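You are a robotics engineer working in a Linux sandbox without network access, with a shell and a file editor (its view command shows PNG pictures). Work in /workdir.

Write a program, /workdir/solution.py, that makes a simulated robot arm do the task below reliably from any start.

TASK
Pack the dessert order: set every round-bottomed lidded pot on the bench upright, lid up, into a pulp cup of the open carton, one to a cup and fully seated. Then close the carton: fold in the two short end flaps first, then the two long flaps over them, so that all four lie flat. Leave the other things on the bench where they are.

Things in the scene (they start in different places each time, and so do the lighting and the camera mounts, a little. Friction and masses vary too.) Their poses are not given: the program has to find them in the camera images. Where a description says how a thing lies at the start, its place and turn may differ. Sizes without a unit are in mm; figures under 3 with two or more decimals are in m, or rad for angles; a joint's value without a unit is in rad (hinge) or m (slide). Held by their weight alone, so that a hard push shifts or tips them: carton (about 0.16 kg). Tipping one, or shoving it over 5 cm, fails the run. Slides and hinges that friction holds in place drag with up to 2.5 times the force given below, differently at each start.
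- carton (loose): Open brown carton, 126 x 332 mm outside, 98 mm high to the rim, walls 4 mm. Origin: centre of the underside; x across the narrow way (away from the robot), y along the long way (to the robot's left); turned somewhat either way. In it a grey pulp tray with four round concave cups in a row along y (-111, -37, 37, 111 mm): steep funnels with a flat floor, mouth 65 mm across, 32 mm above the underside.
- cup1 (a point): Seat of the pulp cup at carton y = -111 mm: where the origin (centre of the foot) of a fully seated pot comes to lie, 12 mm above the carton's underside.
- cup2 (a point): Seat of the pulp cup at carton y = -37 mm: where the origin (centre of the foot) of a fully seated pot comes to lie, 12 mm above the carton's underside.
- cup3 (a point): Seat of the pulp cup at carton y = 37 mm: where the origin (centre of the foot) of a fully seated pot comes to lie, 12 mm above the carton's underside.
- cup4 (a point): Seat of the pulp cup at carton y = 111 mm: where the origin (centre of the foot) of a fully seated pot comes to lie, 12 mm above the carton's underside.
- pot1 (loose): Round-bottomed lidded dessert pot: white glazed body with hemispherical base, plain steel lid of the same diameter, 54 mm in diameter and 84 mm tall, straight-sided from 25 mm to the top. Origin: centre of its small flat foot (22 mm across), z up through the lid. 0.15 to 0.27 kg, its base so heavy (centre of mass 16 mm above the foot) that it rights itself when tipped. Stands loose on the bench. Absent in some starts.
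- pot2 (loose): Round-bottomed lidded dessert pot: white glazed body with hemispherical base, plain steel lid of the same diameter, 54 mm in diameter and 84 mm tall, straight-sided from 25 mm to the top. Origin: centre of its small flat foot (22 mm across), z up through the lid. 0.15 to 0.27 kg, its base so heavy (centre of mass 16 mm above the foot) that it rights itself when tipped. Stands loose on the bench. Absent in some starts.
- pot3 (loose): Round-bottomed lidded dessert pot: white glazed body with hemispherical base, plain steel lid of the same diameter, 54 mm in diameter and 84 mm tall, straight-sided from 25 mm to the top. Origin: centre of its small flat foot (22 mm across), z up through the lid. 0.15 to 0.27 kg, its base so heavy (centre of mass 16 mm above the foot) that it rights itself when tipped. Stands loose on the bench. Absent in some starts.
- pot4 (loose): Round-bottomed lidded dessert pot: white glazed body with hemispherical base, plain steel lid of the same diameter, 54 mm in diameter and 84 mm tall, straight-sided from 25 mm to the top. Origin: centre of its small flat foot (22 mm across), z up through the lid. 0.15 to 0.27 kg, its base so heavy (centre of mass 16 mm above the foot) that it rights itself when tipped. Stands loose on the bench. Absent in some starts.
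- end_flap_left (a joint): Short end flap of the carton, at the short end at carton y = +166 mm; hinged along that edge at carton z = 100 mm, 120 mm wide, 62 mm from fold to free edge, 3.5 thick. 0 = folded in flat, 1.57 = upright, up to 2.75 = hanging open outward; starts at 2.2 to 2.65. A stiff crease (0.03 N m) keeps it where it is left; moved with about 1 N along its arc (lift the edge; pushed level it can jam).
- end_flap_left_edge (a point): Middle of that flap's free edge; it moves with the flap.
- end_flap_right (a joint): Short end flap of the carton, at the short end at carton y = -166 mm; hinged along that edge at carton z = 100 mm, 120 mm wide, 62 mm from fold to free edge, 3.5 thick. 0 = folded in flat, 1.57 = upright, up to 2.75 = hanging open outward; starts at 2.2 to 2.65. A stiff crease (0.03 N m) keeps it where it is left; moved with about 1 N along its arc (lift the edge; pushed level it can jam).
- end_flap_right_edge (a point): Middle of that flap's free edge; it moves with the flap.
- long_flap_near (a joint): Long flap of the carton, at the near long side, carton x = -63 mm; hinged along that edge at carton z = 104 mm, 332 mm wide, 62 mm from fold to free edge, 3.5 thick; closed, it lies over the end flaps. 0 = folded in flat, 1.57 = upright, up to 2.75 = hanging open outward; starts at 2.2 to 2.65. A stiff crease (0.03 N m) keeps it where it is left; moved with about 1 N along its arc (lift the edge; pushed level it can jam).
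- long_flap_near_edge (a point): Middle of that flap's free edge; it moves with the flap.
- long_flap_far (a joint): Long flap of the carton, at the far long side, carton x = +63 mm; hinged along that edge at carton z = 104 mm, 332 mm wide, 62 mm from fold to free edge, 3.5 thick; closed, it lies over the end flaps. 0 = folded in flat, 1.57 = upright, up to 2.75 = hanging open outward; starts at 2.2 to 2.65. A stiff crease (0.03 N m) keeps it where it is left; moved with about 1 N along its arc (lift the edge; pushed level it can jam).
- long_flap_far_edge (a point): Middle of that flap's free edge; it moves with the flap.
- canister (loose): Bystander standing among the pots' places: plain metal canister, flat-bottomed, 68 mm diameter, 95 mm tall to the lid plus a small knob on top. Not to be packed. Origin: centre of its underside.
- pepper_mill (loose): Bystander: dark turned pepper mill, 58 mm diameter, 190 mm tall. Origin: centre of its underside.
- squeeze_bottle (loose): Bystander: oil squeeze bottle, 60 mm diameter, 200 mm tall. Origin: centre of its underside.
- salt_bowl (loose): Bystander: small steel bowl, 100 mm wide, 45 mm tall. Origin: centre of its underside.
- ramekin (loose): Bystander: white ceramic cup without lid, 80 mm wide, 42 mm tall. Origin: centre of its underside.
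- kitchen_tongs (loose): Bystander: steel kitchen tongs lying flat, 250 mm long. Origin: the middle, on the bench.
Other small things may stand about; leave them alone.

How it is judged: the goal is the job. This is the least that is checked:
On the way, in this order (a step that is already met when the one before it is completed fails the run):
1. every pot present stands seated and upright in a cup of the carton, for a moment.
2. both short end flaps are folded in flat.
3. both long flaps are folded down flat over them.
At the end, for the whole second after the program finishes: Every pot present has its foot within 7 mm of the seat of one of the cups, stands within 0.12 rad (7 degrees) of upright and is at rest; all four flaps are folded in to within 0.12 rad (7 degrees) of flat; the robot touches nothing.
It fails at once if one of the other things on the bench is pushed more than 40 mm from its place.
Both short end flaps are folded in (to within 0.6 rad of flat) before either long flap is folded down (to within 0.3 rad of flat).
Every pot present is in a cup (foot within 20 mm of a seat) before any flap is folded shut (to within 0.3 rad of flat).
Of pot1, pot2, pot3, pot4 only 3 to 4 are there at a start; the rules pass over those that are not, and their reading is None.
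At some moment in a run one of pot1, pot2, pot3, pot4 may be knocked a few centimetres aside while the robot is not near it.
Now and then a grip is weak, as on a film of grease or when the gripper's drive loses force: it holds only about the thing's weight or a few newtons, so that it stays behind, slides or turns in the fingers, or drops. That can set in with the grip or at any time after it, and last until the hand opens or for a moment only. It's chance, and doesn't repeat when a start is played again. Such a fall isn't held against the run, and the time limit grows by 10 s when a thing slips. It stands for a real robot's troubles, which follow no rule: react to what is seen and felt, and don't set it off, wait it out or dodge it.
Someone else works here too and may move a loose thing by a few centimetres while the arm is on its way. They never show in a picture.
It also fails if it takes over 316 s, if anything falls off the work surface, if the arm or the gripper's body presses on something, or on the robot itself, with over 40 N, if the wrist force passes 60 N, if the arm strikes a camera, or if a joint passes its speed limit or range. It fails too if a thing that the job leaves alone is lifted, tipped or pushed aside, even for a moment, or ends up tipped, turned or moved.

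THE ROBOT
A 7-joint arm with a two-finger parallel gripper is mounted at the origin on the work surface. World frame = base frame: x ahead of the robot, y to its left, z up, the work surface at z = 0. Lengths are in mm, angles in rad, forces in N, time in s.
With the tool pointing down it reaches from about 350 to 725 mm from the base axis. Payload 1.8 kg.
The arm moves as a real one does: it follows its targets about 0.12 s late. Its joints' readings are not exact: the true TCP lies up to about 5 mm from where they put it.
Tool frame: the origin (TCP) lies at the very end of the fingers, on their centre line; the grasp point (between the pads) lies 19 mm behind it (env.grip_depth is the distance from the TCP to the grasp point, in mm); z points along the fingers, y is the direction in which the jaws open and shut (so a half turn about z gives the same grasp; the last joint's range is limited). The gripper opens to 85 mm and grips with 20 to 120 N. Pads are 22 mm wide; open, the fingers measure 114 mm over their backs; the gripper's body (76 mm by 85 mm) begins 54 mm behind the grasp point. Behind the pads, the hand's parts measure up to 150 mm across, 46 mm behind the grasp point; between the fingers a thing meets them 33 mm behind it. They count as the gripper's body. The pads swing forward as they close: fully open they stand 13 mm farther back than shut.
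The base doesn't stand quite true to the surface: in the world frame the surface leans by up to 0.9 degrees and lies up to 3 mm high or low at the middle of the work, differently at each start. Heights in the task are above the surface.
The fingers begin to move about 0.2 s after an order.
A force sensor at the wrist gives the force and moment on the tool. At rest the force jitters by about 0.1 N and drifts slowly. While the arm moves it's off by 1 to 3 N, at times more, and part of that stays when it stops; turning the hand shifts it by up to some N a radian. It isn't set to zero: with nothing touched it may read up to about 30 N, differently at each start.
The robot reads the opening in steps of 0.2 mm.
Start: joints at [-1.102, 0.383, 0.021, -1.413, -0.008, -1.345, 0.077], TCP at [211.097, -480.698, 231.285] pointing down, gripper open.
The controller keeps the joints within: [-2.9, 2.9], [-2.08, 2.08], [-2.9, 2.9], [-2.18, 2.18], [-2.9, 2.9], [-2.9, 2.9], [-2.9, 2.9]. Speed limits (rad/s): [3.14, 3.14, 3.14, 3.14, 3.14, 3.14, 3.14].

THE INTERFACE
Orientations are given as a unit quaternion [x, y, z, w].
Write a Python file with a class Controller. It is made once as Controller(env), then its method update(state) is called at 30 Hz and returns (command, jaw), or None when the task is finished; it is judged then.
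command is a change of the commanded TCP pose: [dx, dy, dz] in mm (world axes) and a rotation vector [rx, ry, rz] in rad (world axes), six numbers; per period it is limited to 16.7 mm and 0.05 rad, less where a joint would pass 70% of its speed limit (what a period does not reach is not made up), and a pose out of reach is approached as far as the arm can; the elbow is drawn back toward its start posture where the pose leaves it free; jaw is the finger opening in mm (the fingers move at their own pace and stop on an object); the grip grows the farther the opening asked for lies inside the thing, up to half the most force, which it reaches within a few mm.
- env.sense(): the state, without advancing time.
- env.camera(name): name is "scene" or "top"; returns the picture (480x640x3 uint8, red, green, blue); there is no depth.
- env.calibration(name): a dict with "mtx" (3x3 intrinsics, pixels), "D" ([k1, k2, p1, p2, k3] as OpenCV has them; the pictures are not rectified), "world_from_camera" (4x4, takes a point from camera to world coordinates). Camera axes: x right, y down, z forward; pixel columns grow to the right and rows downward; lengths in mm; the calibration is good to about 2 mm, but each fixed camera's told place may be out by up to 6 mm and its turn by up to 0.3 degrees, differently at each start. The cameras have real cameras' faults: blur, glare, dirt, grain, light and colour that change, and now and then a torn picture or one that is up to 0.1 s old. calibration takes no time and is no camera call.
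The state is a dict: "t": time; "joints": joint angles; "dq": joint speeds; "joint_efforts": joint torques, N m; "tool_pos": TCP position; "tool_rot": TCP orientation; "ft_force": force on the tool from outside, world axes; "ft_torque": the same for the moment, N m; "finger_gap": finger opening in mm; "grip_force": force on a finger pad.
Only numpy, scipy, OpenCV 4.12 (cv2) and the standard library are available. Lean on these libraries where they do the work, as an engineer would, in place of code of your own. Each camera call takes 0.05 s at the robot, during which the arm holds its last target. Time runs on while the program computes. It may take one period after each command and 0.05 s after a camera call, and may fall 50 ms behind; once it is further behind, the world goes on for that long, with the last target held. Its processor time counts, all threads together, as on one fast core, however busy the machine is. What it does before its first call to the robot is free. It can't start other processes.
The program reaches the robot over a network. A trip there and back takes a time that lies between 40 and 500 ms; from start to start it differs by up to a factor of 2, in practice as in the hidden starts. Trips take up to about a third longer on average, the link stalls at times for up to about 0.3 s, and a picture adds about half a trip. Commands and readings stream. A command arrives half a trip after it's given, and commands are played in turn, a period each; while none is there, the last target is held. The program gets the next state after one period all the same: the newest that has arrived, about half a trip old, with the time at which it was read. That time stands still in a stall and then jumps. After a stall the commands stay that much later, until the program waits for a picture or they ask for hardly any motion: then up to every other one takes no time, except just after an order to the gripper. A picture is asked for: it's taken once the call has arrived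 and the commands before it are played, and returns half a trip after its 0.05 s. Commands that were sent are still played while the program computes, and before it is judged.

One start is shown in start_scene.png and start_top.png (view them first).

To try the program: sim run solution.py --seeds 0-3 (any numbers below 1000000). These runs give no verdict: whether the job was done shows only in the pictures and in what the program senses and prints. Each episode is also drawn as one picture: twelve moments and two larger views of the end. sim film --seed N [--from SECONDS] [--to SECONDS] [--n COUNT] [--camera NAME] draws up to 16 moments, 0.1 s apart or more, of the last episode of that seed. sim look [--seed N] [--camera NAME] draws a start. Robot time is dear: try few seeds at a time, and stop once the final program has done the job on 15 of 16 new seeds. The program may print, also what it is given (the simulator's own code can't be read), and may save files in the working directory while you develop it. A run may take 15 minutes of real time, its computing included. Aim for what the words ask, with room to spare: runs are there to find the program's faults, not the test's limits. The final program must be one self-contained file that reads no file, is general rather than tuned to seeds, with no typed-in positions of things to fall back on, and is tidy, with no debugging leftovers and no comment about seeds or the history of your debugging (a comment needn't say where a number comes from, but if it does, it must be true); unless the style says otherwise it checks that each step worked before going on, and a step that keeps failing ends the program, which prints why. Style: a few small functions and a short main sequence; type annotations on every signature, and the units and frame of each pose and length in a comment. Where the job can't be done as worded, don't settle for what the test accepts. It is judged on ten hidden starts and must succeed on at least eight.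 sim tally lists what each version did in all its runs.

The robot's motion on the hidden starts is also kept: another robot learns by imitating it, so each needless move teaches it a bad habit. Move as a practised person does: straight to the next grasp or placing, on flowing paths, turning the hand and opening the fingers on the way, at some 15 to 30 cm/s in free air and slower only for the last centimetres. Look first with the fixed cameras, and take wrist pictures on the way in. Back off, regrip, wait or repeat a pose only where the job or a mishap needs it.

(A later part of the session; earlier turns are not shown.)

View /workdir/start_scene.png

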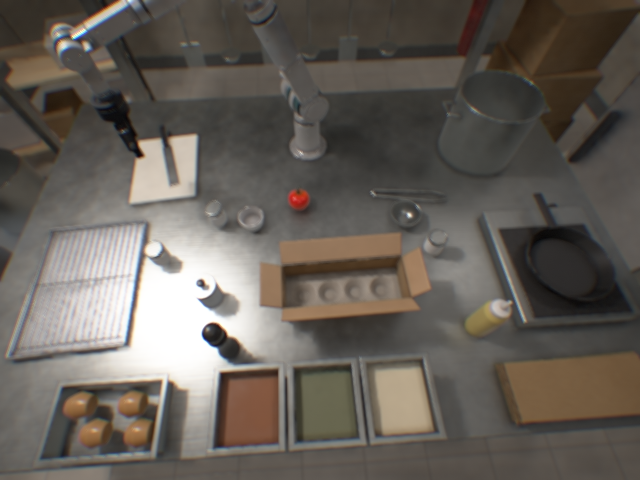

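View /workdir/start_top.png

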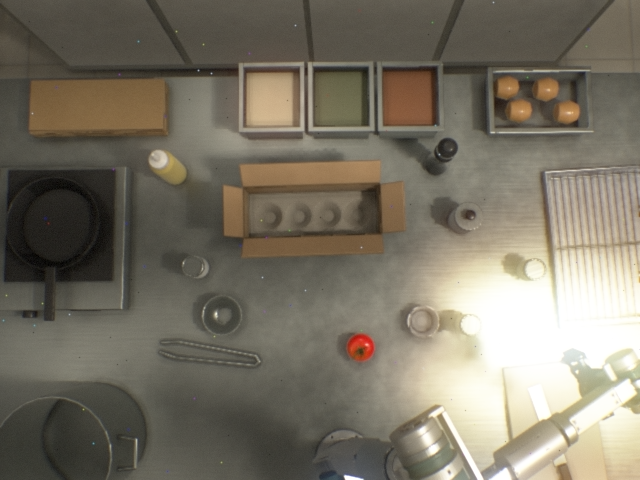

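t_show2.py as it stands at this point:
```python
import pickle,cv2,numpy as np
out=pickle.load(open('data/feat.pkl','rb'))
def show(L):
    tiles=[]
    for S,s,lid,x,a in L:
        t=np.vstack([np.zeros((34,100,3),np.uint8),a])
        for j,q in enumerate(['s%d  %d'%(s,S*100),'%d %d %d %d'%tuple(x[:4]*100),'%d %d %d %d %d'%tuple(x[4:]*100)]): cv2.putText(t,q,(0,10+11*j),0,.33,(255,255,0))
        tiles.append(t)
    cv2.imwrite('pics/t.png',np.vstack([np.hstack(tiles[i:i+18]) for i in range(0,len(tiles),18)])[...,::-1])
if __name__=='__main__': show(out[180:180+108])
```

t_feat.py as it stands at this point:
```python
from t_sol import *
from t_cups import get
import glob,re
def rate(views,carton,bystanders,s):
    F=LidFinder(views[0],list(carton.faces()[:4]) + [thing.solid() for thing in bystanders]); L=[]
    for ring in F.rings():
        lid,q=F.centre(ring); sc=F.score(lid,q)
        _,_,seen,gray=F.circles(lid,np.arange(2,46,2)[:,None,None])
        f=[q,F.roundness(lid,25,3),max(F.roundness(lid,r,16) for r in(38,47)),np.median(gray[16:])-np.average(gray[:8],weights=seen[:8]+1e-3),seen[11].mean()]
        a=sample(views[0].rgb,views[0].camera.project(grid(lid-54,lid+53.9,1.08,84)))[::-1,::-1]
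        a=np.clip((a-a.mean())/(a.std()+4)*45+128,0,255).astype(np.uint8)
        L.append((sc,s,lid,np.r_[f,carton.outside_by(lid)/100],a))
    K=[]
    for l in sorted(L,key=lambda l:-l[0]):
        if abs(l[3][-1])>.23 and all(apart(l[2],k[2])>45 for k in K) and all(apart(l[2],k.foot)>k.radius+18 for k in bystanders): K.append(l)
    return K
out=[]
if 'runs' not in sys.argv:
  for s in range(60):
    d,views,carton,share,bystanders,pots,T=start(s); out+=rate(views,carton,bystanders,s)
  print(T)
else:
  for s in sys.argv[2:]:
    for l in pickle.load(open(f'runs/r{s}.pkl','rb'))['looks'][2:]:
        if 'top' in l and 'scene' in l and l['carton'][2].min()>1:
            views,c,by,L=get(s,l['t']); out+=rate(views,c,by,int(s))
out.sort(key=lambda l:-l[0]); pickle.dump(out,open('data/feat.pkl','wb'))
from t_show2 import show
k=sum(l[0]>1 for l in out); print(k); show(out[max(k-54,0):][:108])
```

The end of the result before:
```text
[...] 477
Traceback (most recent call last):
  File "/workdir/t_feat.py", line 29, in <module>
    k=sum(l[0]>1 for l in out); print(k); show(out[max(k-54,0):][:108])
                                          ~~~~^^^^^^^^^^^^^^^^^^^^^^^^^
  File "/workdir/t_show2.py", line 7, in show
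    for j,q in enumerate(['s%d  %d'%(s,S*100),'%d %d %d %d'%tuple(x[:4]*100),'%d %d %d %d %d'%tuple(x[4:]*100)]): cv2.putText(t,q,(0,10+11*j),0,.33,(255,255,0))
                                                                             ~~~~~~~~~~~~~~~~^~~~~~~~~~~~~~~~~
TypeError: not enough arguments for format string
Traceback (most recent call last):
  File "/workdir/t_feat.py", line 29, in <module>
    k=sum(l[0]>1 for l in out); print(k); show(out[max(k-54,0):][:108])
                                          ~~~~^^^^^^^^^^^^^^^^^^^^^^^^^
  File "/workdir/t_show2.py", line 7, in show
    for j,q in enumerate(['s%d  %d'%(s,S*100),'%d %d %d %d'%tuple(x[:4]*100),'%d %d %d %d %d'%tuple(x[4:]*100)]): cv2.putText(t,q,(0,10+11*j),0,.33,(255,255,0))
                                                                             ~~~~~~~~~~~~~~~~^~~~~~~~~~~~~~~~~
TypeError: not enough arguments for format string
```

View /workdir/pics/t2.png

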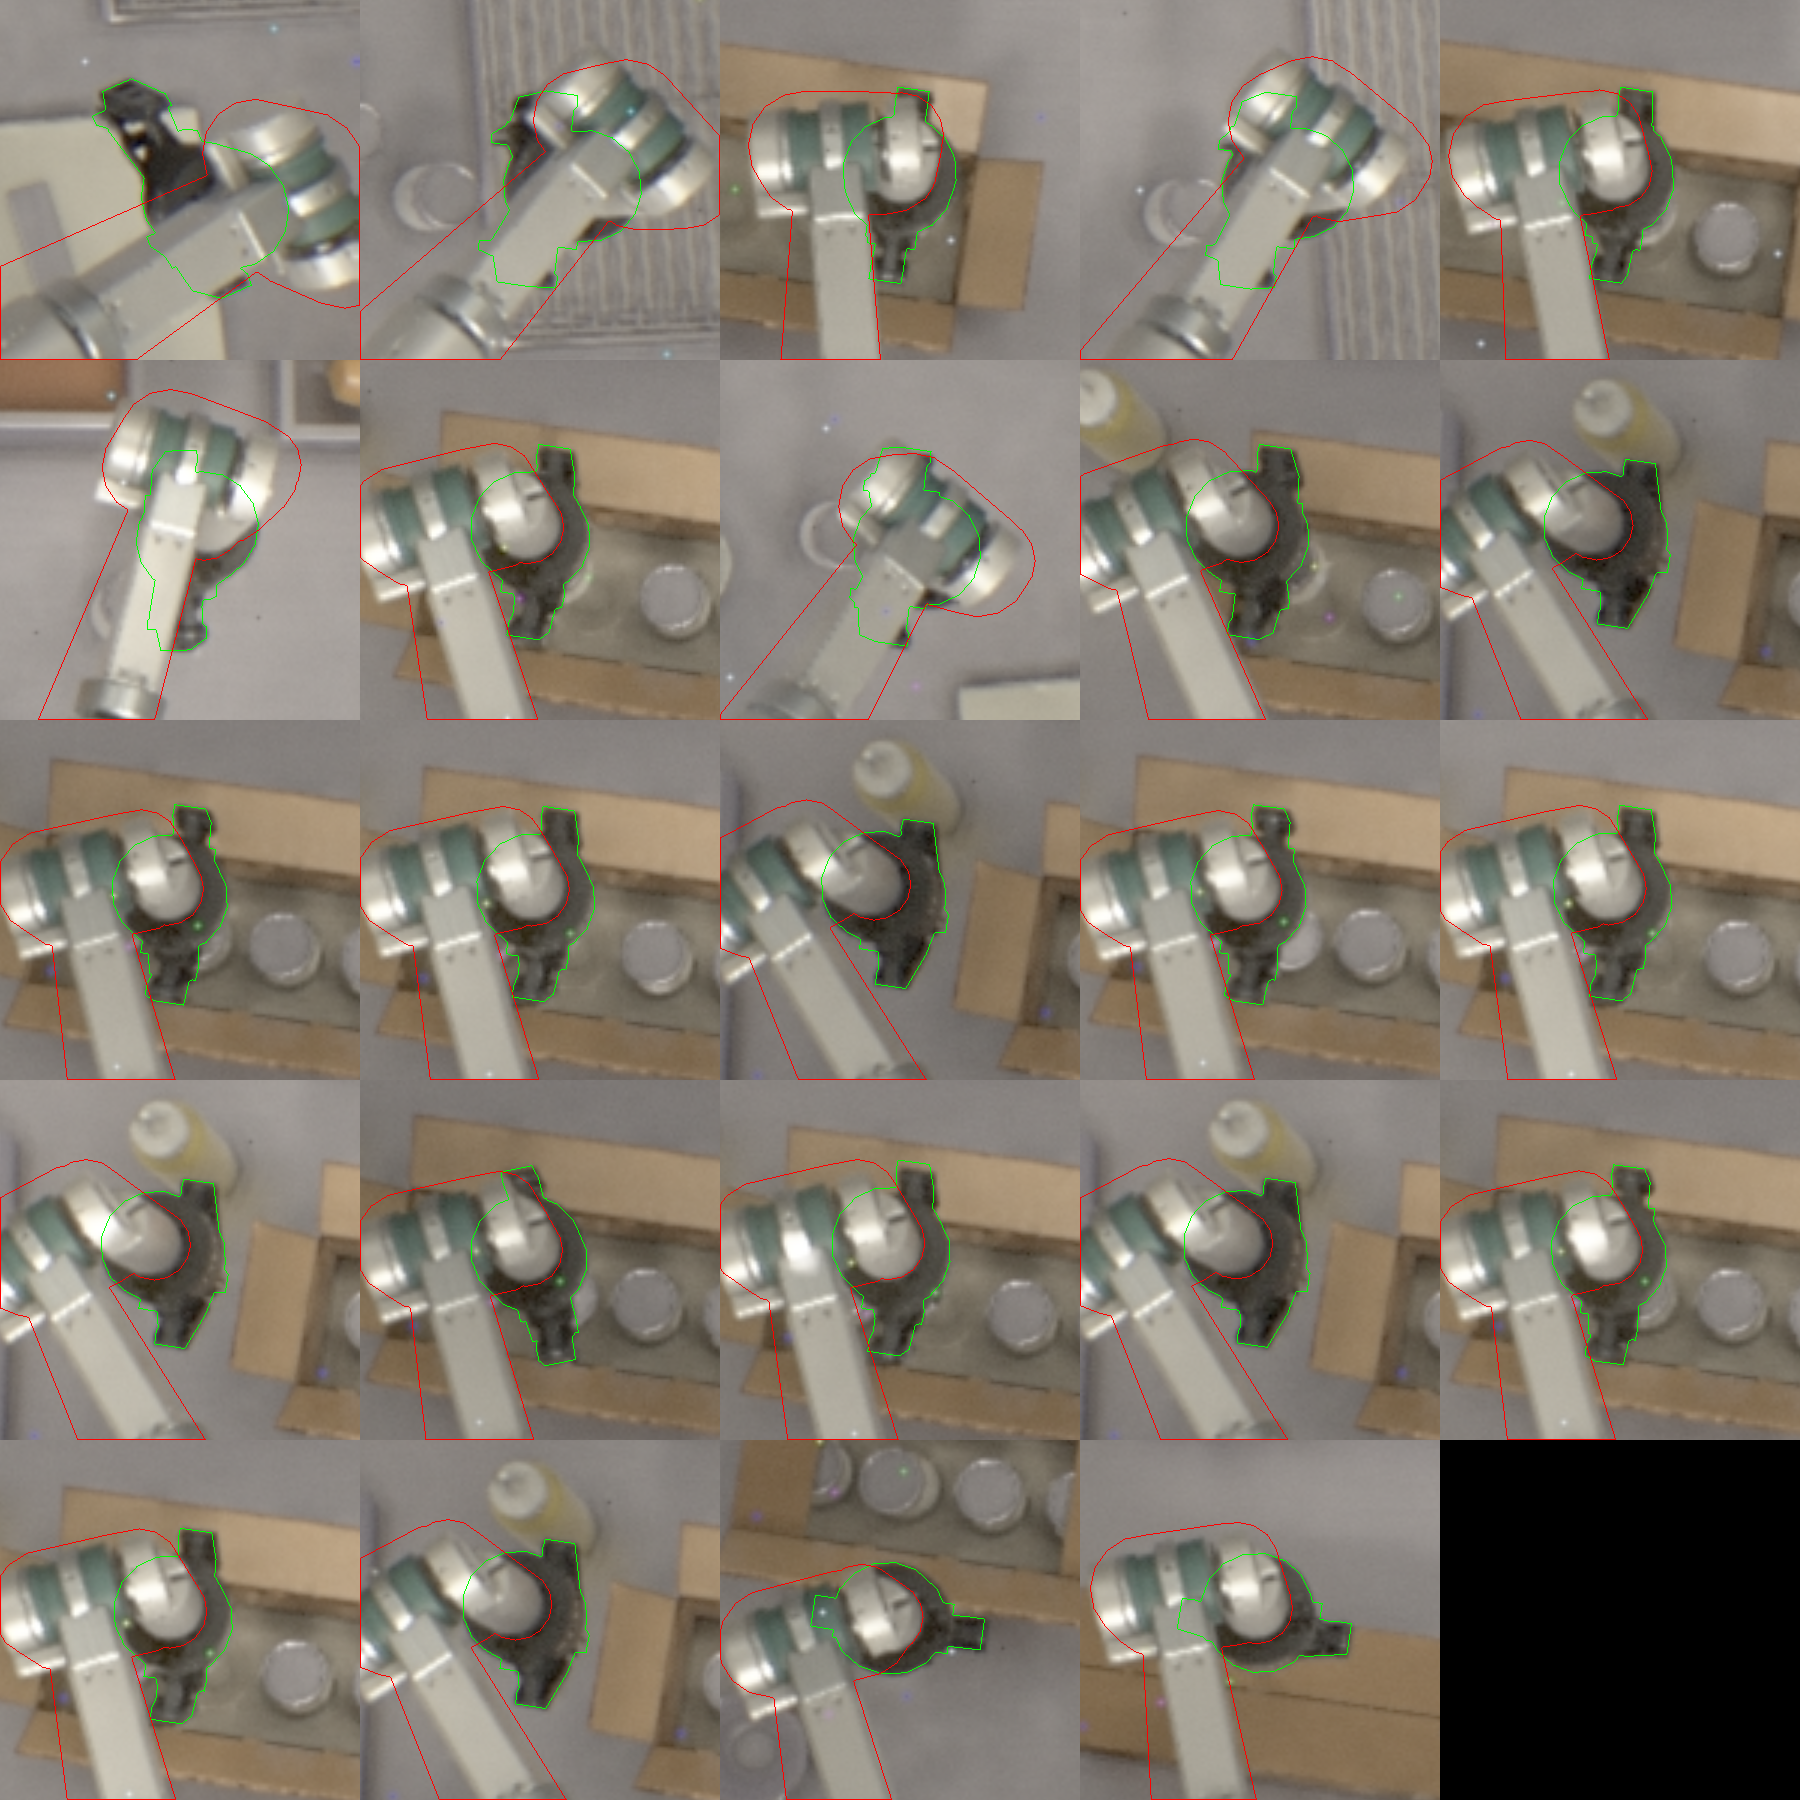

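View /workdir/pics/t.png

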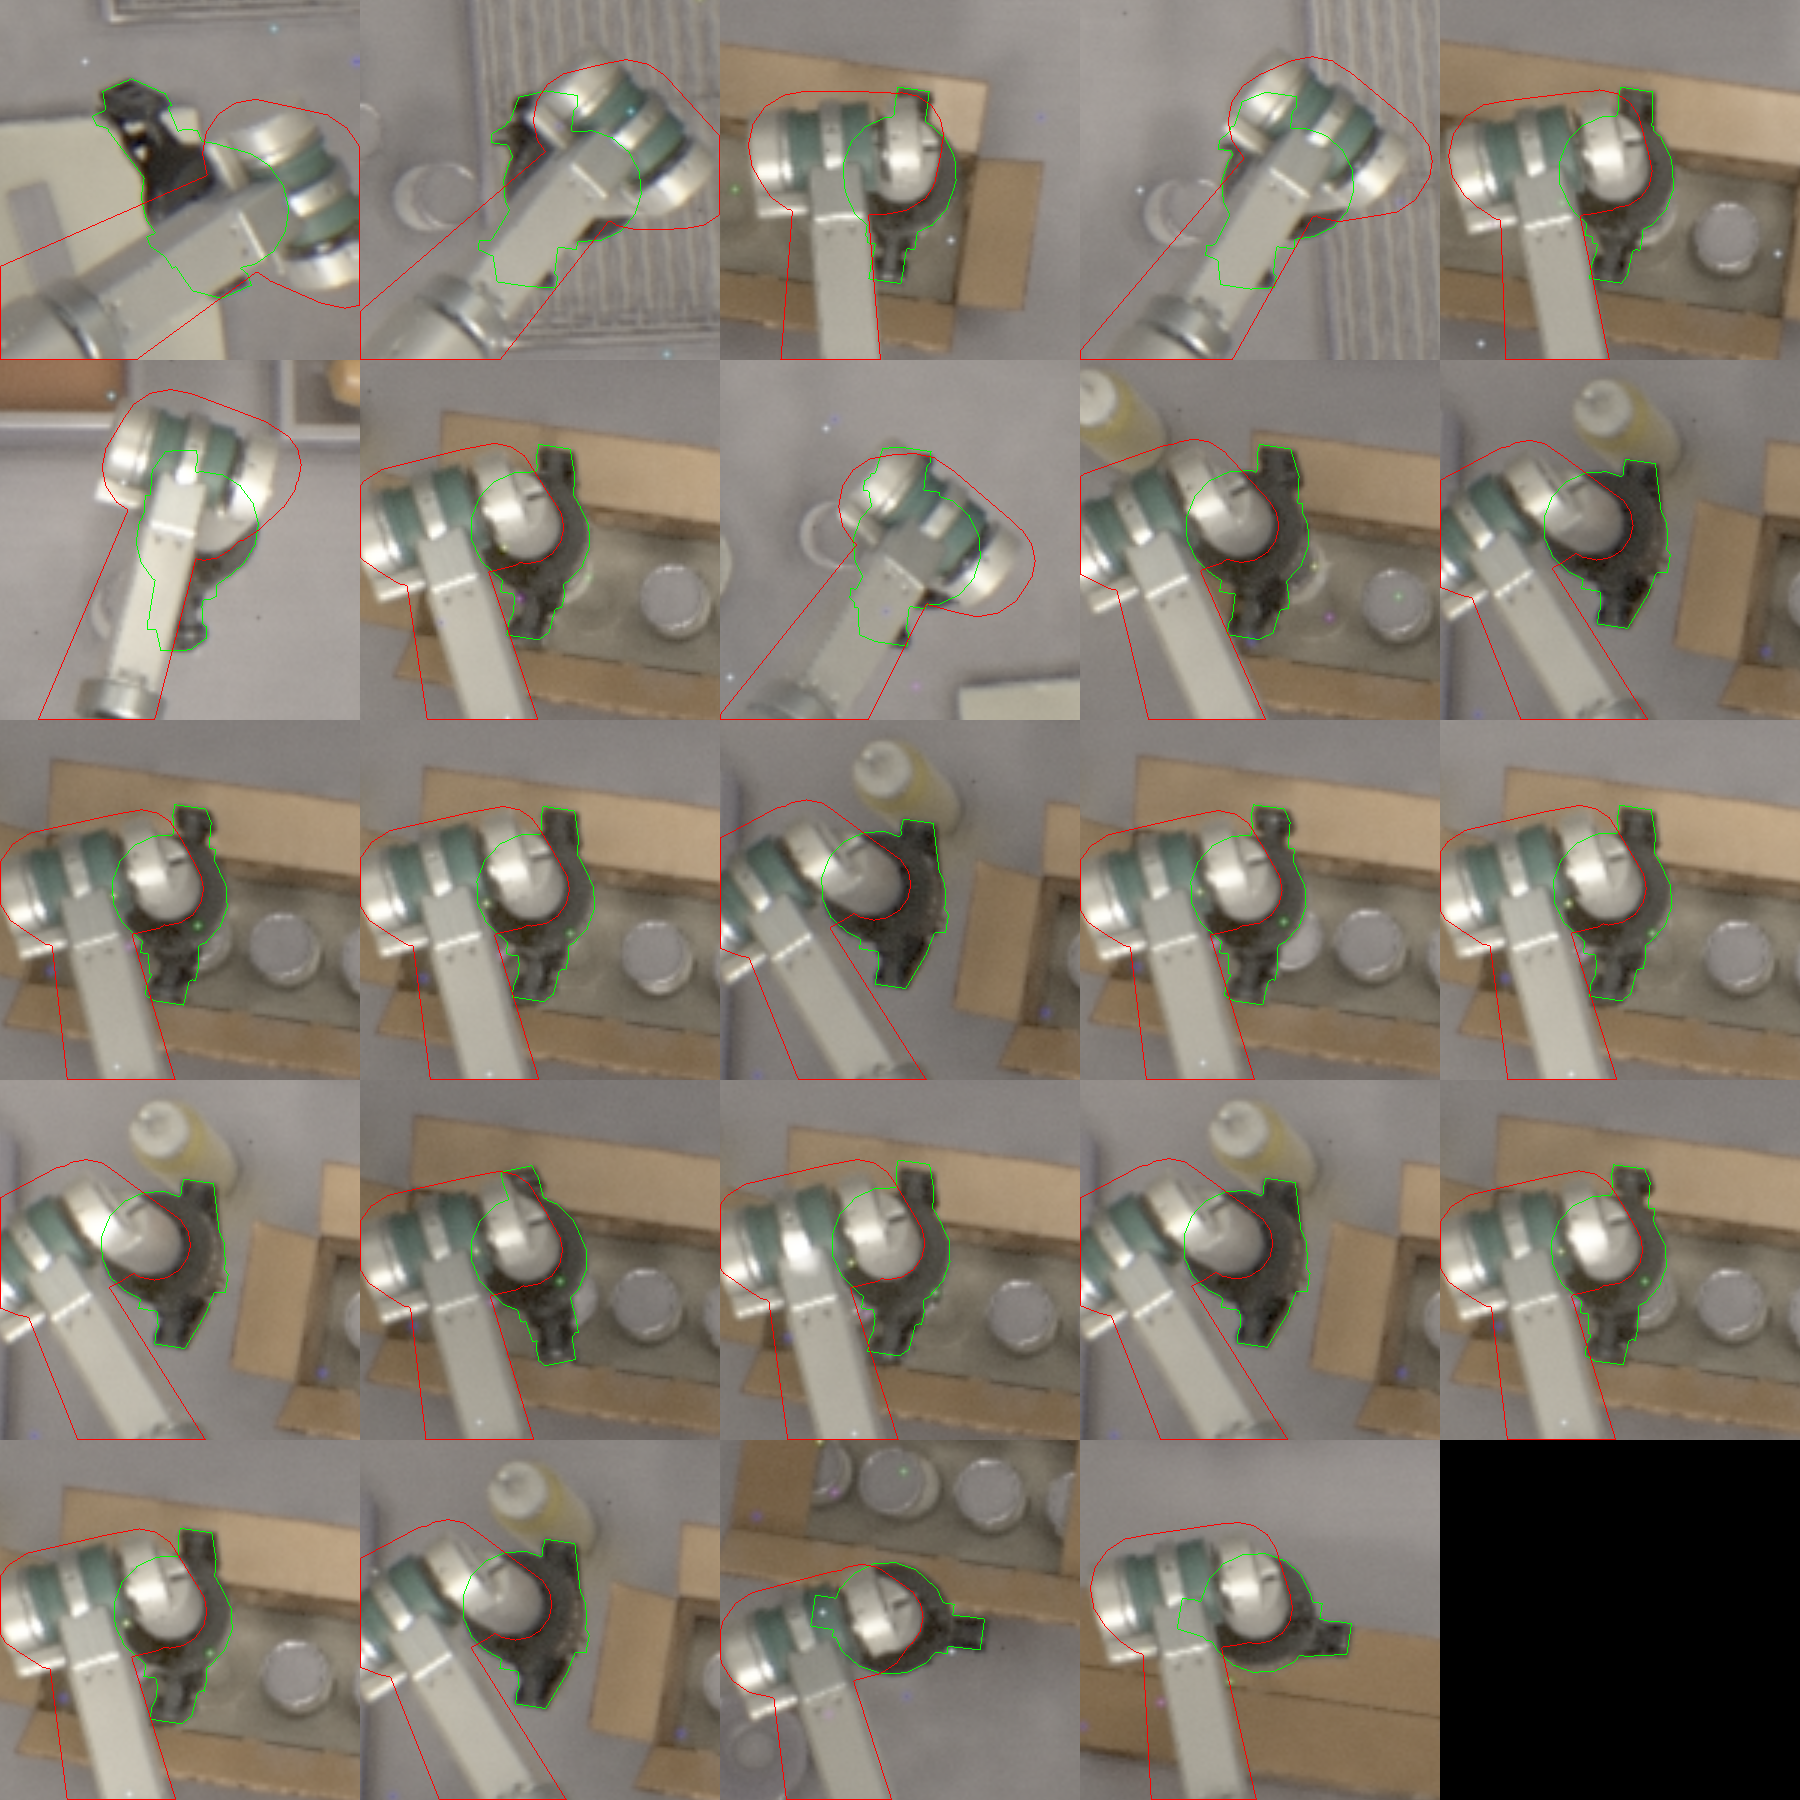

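```bash
cd /workdir; sed -i "s/'%d %d %d %d %d'%tuple/'%d %d'%tuple/" t_show2.py; sed -i 's/k=sum(l\[0\]>1 for l in out)/k=sum(l[0]>1.15 for l in out)/' t_feat.py; export OMP_NUM_THREADS=1; python3 t_feat.py; cp pics/t.png pics/t2.png; cp data/feat.pkl data/featA.pkl; python3 t_feat.py runs 0 1 2 3 4; cp data/feat.pkl data/featB.pkl
```

View /workdir/pics/t2.png

View /workdir/pics/t.png

```text
[0. 0. 0. 0. 0.]
219
222
```

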